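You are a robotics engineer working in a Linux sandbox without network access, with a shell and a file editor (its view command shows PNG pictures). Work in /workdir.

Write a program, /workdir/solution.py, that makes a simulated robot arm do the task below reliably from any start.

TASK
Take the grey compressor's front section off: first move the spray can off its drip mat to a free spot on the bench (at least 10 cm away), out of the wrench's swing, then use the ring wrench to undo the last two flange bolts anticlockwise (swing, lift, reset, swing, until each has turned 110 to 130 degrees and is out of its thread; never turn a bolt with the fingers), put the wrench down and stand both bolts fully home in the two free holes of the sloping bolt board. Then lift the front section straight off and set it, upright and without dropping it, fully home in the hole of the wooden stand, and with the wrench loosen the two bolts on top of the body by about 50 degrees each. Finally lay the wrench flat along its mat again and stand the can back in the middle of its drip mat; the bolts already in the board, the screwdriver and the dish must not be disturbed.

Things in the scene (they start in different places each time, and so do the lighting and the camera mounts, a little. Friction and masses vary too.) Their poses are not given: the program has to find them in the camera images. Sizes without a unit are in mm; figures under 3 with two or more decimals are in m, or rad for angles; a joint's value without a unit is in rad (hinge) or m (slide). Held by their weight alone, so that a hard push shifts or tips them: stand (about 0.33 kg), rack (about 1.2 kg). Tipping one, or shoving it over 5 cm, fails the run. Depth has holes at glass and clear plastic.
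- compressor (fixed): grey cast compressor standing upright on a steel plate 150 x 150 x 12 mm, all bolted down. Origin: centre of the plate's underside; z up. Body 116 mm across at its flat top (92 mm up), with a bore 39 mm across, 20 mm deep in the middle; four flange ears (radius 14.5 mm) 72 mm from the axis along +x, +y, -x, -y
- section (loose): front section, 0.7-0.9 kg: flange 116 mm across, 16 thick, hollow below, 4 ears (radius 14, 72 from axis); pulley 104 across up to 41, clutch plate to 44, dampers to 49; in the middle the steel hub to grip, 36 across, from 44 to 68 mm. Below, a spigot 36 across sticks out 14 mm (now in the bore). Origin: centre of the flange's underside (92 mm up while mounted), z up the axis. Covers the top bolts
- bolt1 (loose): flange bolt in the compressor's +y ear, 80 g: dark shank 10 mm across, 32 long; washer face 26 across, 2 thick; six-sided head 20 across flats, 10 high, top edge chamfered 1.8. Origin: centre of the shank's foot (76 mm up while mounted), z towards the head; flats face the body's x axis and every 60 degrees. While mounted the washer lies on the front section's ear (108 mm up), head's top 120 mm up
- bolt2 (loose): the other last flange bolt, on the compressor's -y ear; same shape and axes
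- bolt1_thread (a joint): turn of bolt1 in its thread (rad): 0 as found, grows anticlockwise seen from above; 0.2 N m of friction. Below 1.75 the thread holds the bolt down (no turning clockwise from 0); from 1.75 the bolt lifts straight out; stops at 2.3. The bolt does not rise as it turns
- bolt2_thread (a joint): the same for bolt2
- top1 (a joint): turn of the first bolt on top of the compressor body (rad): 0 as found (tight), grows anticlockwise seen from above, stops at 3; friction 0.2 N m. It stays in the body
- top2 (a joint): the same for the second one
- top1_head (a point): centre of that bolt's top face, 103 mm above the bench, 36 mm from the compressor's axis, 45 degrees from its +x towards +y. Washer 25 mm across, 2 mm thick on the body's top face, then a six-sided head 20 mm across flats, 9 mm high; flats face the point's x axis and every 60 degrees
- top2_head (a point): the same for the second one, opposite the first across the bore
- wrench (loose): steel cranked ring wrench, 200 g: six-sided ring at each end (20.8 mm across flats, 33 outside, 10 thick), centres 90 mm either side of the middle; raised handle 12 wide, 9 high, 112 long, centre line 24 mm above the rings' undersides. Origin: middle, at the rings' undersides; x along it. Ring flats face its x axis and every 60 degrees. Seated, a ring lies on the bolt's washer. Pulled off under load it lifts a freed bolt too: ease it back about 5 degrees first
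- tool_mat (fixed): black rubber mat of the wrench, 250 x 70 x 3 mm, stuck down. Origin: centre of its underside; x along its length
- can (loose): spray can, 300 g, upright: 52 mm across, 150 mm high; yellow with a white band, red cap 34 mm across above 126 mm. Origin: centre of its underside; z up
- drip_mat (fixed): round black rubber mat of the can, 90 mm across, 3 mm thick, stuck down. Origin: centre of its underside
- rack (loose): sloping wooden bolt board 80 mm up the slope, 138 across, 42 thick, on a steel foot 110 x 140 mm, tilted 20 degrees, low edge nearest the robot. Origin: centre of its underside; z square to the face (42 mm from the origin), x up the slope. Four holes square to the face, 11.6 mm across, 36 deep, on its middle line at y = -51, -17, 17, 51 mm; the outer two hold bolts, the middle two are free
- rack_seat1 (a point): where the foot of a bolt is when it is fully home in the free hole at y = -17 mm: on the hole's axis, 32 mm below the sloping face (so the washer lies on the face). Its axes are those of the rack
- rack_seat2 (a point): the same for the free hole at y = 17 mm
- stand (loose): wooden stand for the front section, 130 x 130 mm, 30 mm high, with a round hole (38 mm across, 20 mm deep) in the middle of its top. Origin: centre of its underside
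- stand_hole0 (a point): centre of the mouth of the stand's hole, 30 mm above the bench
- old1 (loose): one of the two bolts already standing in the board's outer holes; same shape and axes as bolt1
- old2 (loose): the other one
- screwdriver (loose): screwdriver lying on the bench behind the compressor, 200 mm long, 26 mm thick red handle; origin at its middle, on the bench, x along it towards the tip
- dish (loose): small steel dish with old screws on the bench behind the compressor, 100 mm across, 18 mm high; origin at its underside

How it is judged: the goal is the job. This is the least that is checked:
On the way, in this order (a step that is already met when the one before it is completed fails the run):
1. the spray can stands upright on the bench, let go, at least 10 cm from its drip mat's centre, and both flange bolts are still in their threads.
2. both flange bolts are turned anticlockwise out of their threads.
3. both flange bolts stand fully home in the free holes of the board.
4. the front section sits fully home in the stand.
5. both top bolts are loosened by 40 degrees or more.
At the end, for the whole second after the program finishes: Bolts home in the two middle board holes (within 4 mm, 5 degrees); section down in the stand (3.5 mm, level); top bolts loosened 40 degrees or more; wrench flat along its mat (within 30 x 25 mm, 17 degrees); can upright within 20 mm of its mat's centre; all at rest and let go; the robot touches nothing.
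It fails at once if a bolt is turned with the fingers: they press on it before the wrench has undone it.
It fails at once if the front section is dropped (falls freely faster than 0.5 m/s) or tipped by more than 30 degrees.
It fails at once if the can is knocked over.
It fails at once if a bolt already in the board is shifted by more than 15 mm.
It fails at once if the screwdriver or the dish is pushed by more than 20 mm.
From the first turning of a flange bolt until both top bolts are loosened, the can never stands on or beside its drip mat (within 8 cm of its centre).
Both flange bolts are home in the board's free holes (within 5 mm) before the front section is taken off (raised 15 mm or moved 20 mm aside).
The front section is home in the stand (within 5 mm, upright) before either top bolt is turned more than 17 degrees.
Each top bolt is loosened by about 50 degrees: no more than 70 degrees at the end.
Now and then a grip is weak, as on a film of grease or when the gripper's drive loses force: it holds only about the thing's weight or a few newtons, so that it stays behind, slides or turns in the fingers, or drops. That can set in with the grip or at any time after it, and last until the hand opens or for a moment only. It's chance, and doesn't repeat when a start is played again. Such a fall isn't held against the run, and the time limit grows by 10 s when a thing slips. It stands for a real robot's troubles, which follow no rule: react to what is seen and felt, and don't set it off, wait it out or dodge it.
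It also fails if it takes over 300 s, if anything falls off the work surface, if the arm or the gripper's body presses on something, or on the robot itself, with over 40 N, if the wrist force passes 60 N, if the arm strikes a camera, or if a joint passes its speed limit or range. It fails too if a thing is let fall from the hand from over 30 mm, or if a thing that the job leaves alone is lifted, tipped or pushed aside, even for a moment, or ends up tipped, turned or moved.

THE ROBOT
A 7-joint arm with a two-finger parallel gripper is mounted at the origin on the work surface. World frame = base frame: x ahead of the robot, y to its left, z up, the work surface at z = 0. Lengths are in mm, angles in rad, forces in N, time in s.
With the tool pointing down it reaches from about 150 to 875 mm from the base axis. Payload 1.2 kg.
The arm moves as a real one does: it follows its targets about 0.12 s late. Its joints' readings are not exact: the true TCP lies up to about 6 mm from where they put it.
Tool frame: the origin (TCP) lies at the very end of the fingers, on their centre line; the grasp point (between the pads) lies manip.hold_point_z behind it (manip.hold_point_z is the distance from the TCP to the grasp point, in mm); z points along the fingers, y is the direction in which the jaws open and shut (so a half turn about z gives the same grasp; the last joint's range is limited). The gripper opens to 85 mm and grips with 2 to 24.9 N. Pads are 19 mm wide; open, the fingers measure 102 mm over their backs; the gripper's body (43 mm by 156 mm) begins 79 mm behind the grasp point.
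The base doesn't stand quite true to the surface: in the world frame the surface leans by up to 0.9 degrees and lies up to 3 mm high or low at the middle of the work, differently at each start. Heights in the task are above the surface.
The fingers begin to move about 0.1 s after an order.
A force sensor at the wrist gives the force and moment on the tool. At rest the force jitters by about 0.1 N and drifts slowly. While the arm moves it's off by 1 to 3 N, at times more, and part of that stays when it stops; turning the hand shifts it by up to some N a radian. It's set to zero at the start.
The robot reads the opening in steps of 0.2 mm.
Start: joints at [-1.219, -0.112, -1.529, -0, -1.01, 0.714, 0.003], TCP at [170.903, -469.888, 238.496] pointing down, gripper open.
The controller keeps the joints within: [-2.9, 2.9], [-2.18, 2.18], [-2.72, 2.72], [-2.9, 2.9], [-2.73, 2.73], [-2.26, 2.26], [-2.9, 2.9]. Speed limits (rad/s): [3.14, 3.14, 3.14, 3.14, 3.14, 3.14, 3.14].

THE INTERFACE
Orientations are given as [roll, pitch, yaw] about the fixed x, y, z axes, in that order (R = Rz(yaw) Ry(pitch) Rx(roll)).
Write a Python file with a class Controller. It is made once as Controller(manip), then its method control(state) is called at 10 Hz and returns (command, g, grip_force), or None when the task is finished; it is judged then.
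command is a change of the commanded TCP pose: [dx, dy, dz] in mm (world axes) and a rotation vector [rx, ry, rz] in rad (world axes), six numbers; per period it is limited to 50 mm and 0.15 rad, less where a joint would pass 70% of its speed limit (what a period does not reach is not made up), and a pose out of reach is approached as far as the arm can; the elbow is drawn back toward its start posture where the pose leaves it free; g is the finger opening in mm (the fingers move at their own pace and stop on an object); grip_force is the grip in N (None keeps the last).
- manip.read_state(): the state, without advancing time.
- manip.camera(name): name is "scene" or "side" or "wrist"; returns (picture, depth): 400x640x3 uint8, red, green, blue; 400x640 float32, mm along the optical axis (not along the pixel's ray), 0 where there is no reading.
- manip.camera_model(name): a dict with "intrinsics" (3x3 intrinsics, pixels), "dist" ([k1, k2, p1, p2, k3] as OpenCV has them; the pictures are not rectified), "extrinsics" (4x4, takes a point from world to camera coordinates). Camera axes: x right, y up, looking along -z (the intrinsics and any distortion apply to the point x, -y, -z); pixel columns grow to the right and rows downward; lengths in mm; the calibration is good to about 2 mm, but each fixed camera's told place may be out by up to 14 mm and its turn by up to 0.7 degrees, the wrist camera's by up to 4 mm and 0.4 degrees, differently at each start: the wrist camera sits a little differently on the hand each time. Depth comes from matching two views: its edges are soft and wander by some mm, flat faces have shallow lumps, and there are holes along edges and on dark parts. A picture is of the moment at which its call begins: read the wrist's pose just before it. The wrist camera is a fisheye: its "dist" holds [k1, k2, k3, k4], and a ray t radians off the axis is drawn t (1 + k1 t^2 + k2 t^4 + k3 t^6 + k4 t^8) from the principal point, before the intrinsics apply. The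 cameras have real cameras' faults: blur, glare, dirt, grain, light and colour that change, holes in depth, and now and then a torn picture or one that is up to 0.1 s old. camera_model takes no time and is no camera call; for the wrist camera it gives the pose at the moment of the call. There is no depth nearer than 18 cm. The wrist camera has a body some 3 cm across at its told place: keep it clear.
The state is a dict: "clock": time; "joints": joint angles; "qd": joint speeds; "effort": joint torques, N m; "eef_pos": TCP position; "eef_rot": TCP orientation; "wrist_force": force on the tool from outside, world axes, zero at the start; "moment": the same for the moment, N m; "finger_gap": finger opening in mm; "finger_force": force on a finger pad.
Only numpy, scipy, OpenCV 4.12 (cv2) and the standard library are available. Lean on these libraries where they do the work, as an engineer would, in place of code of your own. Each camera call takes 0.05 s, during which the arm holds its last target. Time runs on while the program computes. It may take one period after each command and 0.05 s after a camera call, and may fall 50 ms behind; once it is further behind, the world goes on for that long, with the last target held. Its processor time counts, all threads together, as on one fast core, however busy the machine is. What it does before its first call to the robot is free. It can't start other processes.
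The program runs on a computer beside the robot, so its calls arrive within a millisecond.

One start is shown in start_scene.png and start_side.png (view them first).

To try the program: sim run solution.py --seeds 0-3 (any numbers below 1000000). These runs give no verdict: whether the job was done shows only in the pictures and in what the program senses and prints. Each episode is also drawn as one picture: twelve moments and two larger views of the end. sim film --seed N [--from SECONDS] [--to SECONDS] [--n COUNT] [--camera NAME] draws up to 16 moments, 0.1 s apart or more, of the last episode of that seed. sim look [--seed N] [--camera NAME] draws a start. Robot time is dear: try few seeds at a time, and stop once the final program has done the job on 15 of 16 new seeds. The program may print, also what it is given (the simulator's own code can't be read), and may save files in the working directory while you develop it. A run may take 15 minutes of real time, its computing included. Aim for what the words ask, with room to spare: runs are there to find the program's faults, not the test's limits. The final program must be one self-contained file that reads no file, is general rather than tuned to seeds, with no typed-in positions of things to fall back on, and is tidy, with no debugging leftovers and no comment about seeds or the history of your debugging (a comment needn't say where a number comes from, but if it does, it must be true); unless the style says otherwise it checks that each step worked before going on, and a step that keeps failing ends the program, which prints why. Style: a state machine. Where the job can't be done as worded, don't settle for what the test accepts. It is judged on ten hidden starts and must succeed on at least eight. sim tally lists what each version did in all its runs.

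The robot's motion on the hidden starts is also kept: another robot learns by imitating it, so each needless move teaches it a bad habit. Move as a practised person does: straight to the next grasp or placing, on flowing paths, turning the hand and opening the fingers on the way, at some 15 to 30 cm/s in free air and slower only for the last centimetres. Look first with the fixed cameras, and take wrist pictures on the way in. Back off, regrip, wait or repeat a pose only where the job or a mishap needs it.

View /workdir/start_scene.png

View /workdir/start_side.png

```bash
cd /workdir; ls -la; sim --help; sim run --help; sim film --help; sim look --help; nproc; free -g; python3 -c "import sys,numpy,scipy,cv2;print(sys.version,numpy.__version__,scipy.__version__,cv2.__version__)"; pip list 2>/dev/null
```

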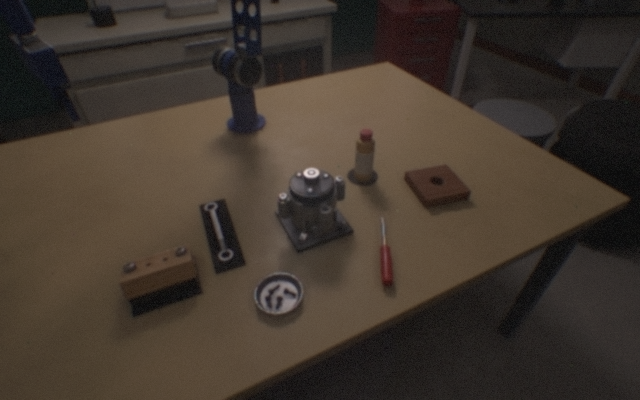

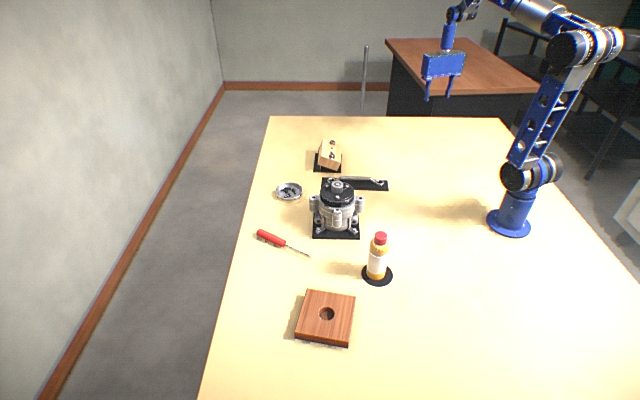

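```text
total 684
drwxr-xr-x  3 agent agent   4096 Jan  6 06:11 .
drwxr-xr-x 23 root  root    4096 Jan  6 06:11 ..
drwxr-xr-x  2 agent agent   4096 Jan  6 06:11 pics
-rw-r--r--  1 agent agent 349994 Jan  1  1970 start_scene.png
-rw-r--r--  1 agent agent 333316 Jan  1  1970 start_side.png
usage: sim [-h] {run,look,film,tally} ...

positional arguments:
  {run,look,film,tally}

options:
  -h, --help            show this help message and exit
usage: sim run [-h] [--seeds SEEDS] [--film] program

positional arguments:
  program

options:
  -h, --help     show this help message and exit
  --seeds SEEDS
  --film
usage: sim film [-h] [--seed SEED] [--from START] [--to STOP] [--n N]
                [--camera CAMERA]

options:
  -h, --help       show this help message and exit
  --seed SEED
  --from START
  --to STOP
  --n N
  --camera CAMERA
usage: sim look [-h] [--seed SEED] [--camera CAMERA]

options:
  -h, --help       show this help message and exit
  --seed SEED
  --camera CAMERA
4
               total        used        free      shared  buff/cache   available
Mem:               7           0           7           0           0           7
Swap:              0           0           0
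3.13.15 (main, Aug  5 2026, 12:25:43) [GCC 15.3.0] 2.3.5 1.16.1 4.12.0
```

```bash
cd /workdir; mkdir -p dev data; cat > dev/grab.py <<'E'
import numpy as np, pickle, time, os
class Controller:
    def __init__(s,m):
        s.m=m
    def control(s,st):
        m=s.m
        print(st, m.hold_point_z, [a for a in dir(m) if not a.startswith('_')])
        d={'st':st}
        for n in ('scene','side','wrist'):
            d[n]=(m.camera_model(n),[m.camera(n) for _ in range(3)])
            print(n,m.camera_model(n))
        fn='/workdir/data/g_%d.pkl'%int(abs(d['scene'][0]['extrinsics'][0][3])*1000)
        pickle.dump(d,open(fn,'wb')); print(fn, os.getcwd())
        return None
E
time sim run dev/grab.py --seeds 0-1; ls data pics
```

```text
seed 0: ran (1.75 s)
  peaks (forces smoothed over 0.04 s; joint_speed as a share of its limit): {'wrist_N': 0.05, 'joint_speed': 0.0}
  printed:
    {'clock': 0.0, 'joints': array([-1.21595964, -0.10790642, -1.52945513,  0.00290006, -1.01580241,
            0.71128421,  0.00352076]), 'qd': array([-0.00080543, -0.00066996, -0.00155487,  0.00162913,  0.00238761,
            0.00177719,  0.00029179]), 'effort': array([-6.13394835e-02, -1.27394902e+01,  1.80656837e+01, -3.02457304e-01,
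            1.28890354e+00,  1.17369084e-02,  1.90286331e-02]), 'eef_pos': array([ 172.87614369, -467.54539582,  236.16167557]), 'eef_rot': array([ 3.13874958, -0.00705209,  1.9225636 ]), 'wrist_force': array([0., 0., 0.]), 'moment': array([-0.00294783, -0.00190677, -0.00443401]), 'finger_force': 0.0, 'finger_gap': 84.54599999999999} 11.5 ['Unreachable', 'camera', 'camera_model', 'hold_point_z', 'read_state']
    scene {'intrinsics': array([[358.16666667,   0.        , 320.33333333],
           [  0.        , 358.        , 199.83333333],
           [  0.        ,   0.        ,   1.        ]]), 'dist': array([-0.028 ,  0.0185,  0.    ,  0.    ,  0.    ]), 'extrinsics': array([[ 4.13792222e-01,  9.10256861e-01,  1.44375847e-02,
            -2.49600547e+02],
           [-6.15906683e-01,  2.68235023e-01,  7.40748898e-01,
             2.96882541e+02],
           [ 6.70399101e-01, -3.15408337e-01,  6.71626851e-01,
            -1.30389793e+03],
           [ 0.00000000e+00,  0.00000000e+00,  0.00000000e+00,
             1.00000000e+00]])}
    side {'intrinsics': array([[363.08333333,   0.        , 323.55      ],
           [  0.        , 362.63333333, 200.54166667],
           [  0.        ,   0.        ,   1.        ]]), 'dist': array([-0.05472,  0.05893, -0.00073,  0.0007 , -0.01938]), 'extrinsics': array([[-9.99731753e-01, -5.59379685e-03,  2.24751354e-02,
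             6.05697535e+02],
           [ 2.09410310e-02, -6.32863874e-01,  7.73979839e-01,
            -8.01718010e+01],
           [ 9.89421525e-03,  7.74242873e-01,  6.32811250e-01,
            -1.19378350e+03],
           [ 0.00000000e+00,  0.00000000e+00,  0.00000000e+00,
             1.00000000e+00]])}
    wrist {'intrinsics': array([[419.3,   0. , 319.5],
           [  0. , 419. , 199.5],
           [  0. ,   0. ,   1. ]]), 'dist': array([-0.012,  0.   ,  0.   ,  0.   ]), 'extrinsics': array([[-9.38477267e-01, -3.45317148e-01, -4.06048206e-03,
             1.21822662e+01],
           [ 3.35230718e-01, -9.08114935e-01, -2.50893665e-01,
            -4.50083643e+02],
           [ 8.29505004e-02, -2.36819199e-01,  9.68006137e-01,
            -5.15837630e+02],
           [ 0.00000000e+00,  0.00000000e+00,  0.00000000e+00,
             1.00000000e+00]])}
    /workdir/data/g_249600.pkl /workdir
seed 1: ran (1.75 s)
  peaks (forces smoothed over 0.04 s; joint_speed as a share of its limit): {'wrist_N': 0.25, 'joint_speed': 0.01}
  printed:
    {'clock': 0.0, 'joints': array([-1.22193304, -0.10784075, -1.5338017 ,  0.00274706, -1.01554136,
            0.71117357,  0.00338949]), 'qd': array([-0.00013265,  0.00147633, -0.00018786,  0.00439305, -0.00107004,
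            0.00099934,  0.00181755]), 'effort': array([  0.15469001, -12.8674535 ,  15.29063888,  -0.21805193,
             1.28940558,   0.0393808 ,   0.01873534]), 'eef_pos': array([ 169.56902318, -467.34851965,  233.81527102]), 'eef_rot': array([ 3.13891177, -0.0110918 ,  1.91669654]), 'wrist_force': array([0., 0., 0.]), 'moment': array([ 0.00437553, -0.010011  ,  0.00296186]), 'finger_force': 0.0, 'finger_gap': 84.54599999999999} 11.5 ['Unreachable', 'camera', 'camera_model', 'hold_point_z', 'read_state']
    scene {'intrinsics': array([[358.16666667,   0.        , 320.33333333],
           [  0.        , 358.        , 199.83333333],
           [  0.        ,   0.        ,   1.        ]]), 'dist': array([-0.028 ,  0.0185,  0.    ,  0.    ,  0.    ]), 'extrinsics': array([[ 4.45327369e-01,  8.95361854e-01,  3.26886817e-03,
            -2.75133081e+02],
           [-5.72997075e-01,  2.82183188e-01,  7.69445905e-01,
             2.84096741e+02],
           [ 6.88010092e-01, -3.44528372e-01,  6.38703620e-01,
            -1.29216611e+03],
           [ 0.00000000e+00,  0.00000000e+00,  0.00000000e+00,
             1.00000000e+00]])}
    side {'intrinsics': array([[363.08333333,   0.        , 323.55      ],
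           [  0.        , 362.63333333, 200.54166667],
           [  0.        ,   0.        ,   1.        ]]), 'dist': array([-0.05472,  0.05893, -0.00073,  0.0007 , -0.01938]), 'extrinsics': array([[-9.99592935e-01,  2.84737934e-02, -1.79079542e-03,
             6.03931233e+02],
           [-1.92636615e-02, -6.27300166e-01,  7.78539281e-01,
            -5.44783645e+01],
           [ 2.10446004e-02,  7.78256863e-01,  6.27593324e-01,
            -1.22001161e+03],
           [ 0.00000000e+00,  0.00000000e+00,  0.00000000e+00,
             1.00000000e+00]])}
    wrist {'intrinsics': array([[419.3,   0. , 319.5],
           [  0. , 419. , 199.5],
           [  0. ,   0. ,   1. ]]), 'dist': array([-0.012,  0.   ,  0.   ,  0.   ]), 'extrinsics': array([[-9.40477841e-01, -3.39831784e-01, -3.97361465e-03,
             1.20715377e+01],
           [ 3.29548341e-01, -9.09036335e-01, -2.55050646e-01,
            -4.47790605e+02],
           [ 8.30621560e-02, -2.41178979e-01,  9.66919530e-01,
            -5.14986860e+02],
           [ 0.00000000e+00,  0.00000000e+00,  0.00000000e+00,
             1.00000000e+00]])}
    /workdir/data/g_275133.pkl /workdir
2 run
data:
g_249600.pkl
g_275133.pkl

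pics:

real	0m43.311s
user	0m0.035s
sys	0m0.018s
```

```bash
cd /workdir; sed -i '/print(st/d;/print(n,/d' dev/grab.py; time sim run dev/grab.py --seeds 2-9; ls data pics
cat > dev/v0.py <<'E'
import pickle,glob,numpy as np,cv2,os
fs=sorted(glob.glob('data/g_*.pkl'),key=os.path.getmtime)
print(fs)
for n in ('scene','side'):
    ims=[pickle.load(open(f,'rb'))[n][1][0][0][...,::-1] for f in fs[:9]]
    cv2.imwrite(f'pics/all_{n}.png',np.vstack([np.hstack(ims[i:i+3]) for i in (0,3,6)]))
d=pickle.load(open(fs[0],'rb'))
rows=[]
for n in ('scene','side','wrist'):
    im,dp=d[n][1][0]
    rows.append(np.hstack([im[...,::-1],cv2.applyColorMap((dp/ (6 if n!='wrist' else 2)).clip(0,255).astype('u1'),cv2.COLORMAP_TURBO)]))
cv2.imwrite('pics/a.png',np.vstack(rows))
from scipy.spatial.transform import Rotation as R
for f in fs:
    d=pickle.load(open(f,'rb'));T=np.eye(4);T[:3,:3]=R.from_euler('xyz',d['st']['eef_rot']).as_matrix();T[:3,3]=d['st']['eef_pos']
    print((np.linalg.inv(T)@np.linalg.inv(d['wrist'][0]['extrinsics']))[:3].round(3).ravel(), d['st']['joints'].round(4))
E
python3 dev/v0.py
```

View /workdir/pics/all_scene.png

View /workdir/pics/all_side.png

View /workdir/pics/a.png

```text
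seed 2: ran (1.75 s)
  peaks (forces smoothed over 0.04 s; joint_speed as a share of its limit): {'wrist_N': 0.06, 'joint_speed': 0.0}
  printed:
    /workdir/data/g_235502.pkl /workdir
seed 3: ran (1.75 s)
  peaks (forces smoothed over 0.04 s; joint_speed as a share of its limit): {'wrist_N': 0.23, 'joint_speed': 0.01}
  printed:
    /workdir/data/g_240497.pkl /workdir
seed 4: ran (1.75 s)
  peaks (forces smoothed over 0.04 s; joint_speed as a share of its limit): {'wrist_N': 0.3, 'joint_speed': 0.01}
  printed:
    /workdir/data/g_249984.pkl /workdir
seed 5: ran (1.75 s)
  peaks (forces smoothed over 0.04 s; joint_speed as a share of its limit): {'wrist_N': 0.12, 'joint_speed': 0.0}
  printed:
    /workdir/data/g_249347.pkl /workdir
seed 6: ran (1.75 s)
  peaks (forces smoothed over 0.04 s; joint_speed as a share of its limit): {'wrist_N': 0.13, 'joint_speed': 0.01}
  printed:
    /workdir/data/g_269770.pkl /workdir
seed 7: ran (1.75 s)
  peaks (forces smoothed over 0.04 s; joint_speed as a share of its limit): {'wrist_N': 0.37, 'joint_speed': 0.0}
  printed:
    /workdir/data/g_264986.pkl /workdir
seed 8: ran (1.75 s)
  peaks (forces smoothed over 0.04 s; joint_speed as a share of its limit): {'wrist_N': 0.26, 'joint_speed': 0.01}
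  printed:
    /workdir/data/g_219033.pkl /workdir
seed 9: ran (1.75 s)
  peaks (forces smoothed over 0.04 s; joint_speed as a share of its limit): {'wrist_N': 0.05, 'joint_speed': 0.0}
  printed:
    /workdir/data/g_269997.pkl /workdir
8 run
data:
g_219033.pkl
g_235502.pkl
g_240497.pkl
g_249347.pkl
g_249600.pkl
g_249984.pkl
g_264986.pkl
g_269770.pkl
g_269997.pkl
g_275133.pkl

pics:
['data/g_249600.pkl', 'data/g_275133.pkl', 'data/g_235502.pkl', 'data/g_240497.pkl', 'data/g_249984.pkl', 'data/g_249347.pkl', 'data/g_264986.pkl', 'data/g_269997.pkl', 'data/g_269770.pkl', 'data/g_219033.pkl']
[-1.00000e-03 -9.70000e-01 -2.44000e-01 -6.55540e+01 -1.00000e+00
  1.00000e-03 -1.00000e-03  1.03180e+01  1.00000e-03  2.44000e-01
 -9.70000e-01 -1.50729e+02] [-1.216  -0.1079 -1.5295  0.0029 -1.0158  0.7113  0.0035]
[-1.00000e-03 -9.70000e-01 -2.44000e-01 -6.54880e+01 -1.00000e+00
  1.00000e-03 -1.00000e-03  1.03390e+01  1.00000e-03  2.44000e-01
 -9.70000e-01 -1.50663e+02] [-1.2219 -0.1078 -1.5338  0.0027 -1.0155  0.7112  0.0034]
[-1.00000e-03 -9.70000e-01 -2.44000e-01 -6.55430e+01 -1.00000e+00
  1.00000e-03 -1.00000e-03  1.02930e+01  1.00000e-03  2.44000e-01
 -9.70000e-01 -1.50743e+02] [-1.2159e+00 -1.0790e-01 -1.5295e+00  1.0000e-04 -1.0158e+00  7.1130e-01
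  3.4000e-03]
[-1.00000e-03 -9.70000e-01 -2.44000e-01 -6.55540e+01 -1.00000e+00
  1.00000e-03 -1.00000e-03  1.02920e+01  1.00000e-03  2.44000e-01
 -9.70000e-01 -1.50718e+02] [-1.2158e+00 -1.0780e-01 -1.5338e+00  1.0000e-04 -1.0156e+00  7.1110e-01
  3.1000e-03]
[-1.00000e-03 -9.70000e-01 -2.44000e-01 -6.55070e+01 -1.00000e+00
  1.00000e-03 -1.00000e-03  1.03050e+01  1.00000e-03  2.44000e-01
 -9.70000e-01 -1.50678e+02] [-1.2219 -0.1079 -1.5338  0.0028 -1.0155  0.7111  0.003 ]
[-1.00000e-03 -9.70000e-01 -2.44000e-01 -6.55600e+01 -1.00000e+00
  1.00000e-03 -1.00000e-03  1.04180e+01  1.00000e-03  2.44000e-01
 -9.70000e-01 -1.50711e+02] [-1.2161 -0.1078 -1.5338  0.0029 -1.0158  0.7113  0.0035]
[-1.00000e-03 -9.70000e-01 -2.44000e-01 -6.55510e+01 -1.00000e+00
  1.00000e-03 -1.00000e-03  1.02620e+01  1.00000e-03  2.44000e-01
 -9.70000e-01 -1.50741e+02] [-1.2158 -0.1079 -1.5295  0.0032 -1.0158  0.7113  0.0032]
[-1.00000e-03 -9.70000e-01 -2.44000e-01 -6.55280e+01 -1.00000e+00
  1.00000e-03 -1.00000e-03  1.03000e+01  1.00000e-03  2.44000e-01
 -9.70000e-01 -1.50722e+02] [-1.2219e+00 -1.0790e-01 -1.5295e+00  1.0000e-04 -1.0157e+00  7.1120e-01
  3.2000e-03]
[-1.00000e-03 -9.70000e-01 -2.44000e-01 -6.55090e+01 -1.00000e+00
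  1.00000e-03 -1.00000e-03  1.03380e+01  1.00000e-03  2.44000e-01
 -9.70000e-01 -1.50698e+02] [-1.2187 -0.1078 -1.5338  0.0028 -1.0156  0.7112  0.0033]
[-1.00000e-03 -9.70000e-01 -2.44000e-01 -6.55110e+01 -1.00000e+00
  1.00000e-03 -1.00000e-03  1.03080e+01  1.00000e-03  2.44000e-01
 -9.70000e-01 -1.50686e+02] [-1.2218 -0.1079 -1.5338  0.0029 -1.0155  0.7111  0.0034]

real	0m28.944s
user	0m0.052s
sys	0m0.036s
```

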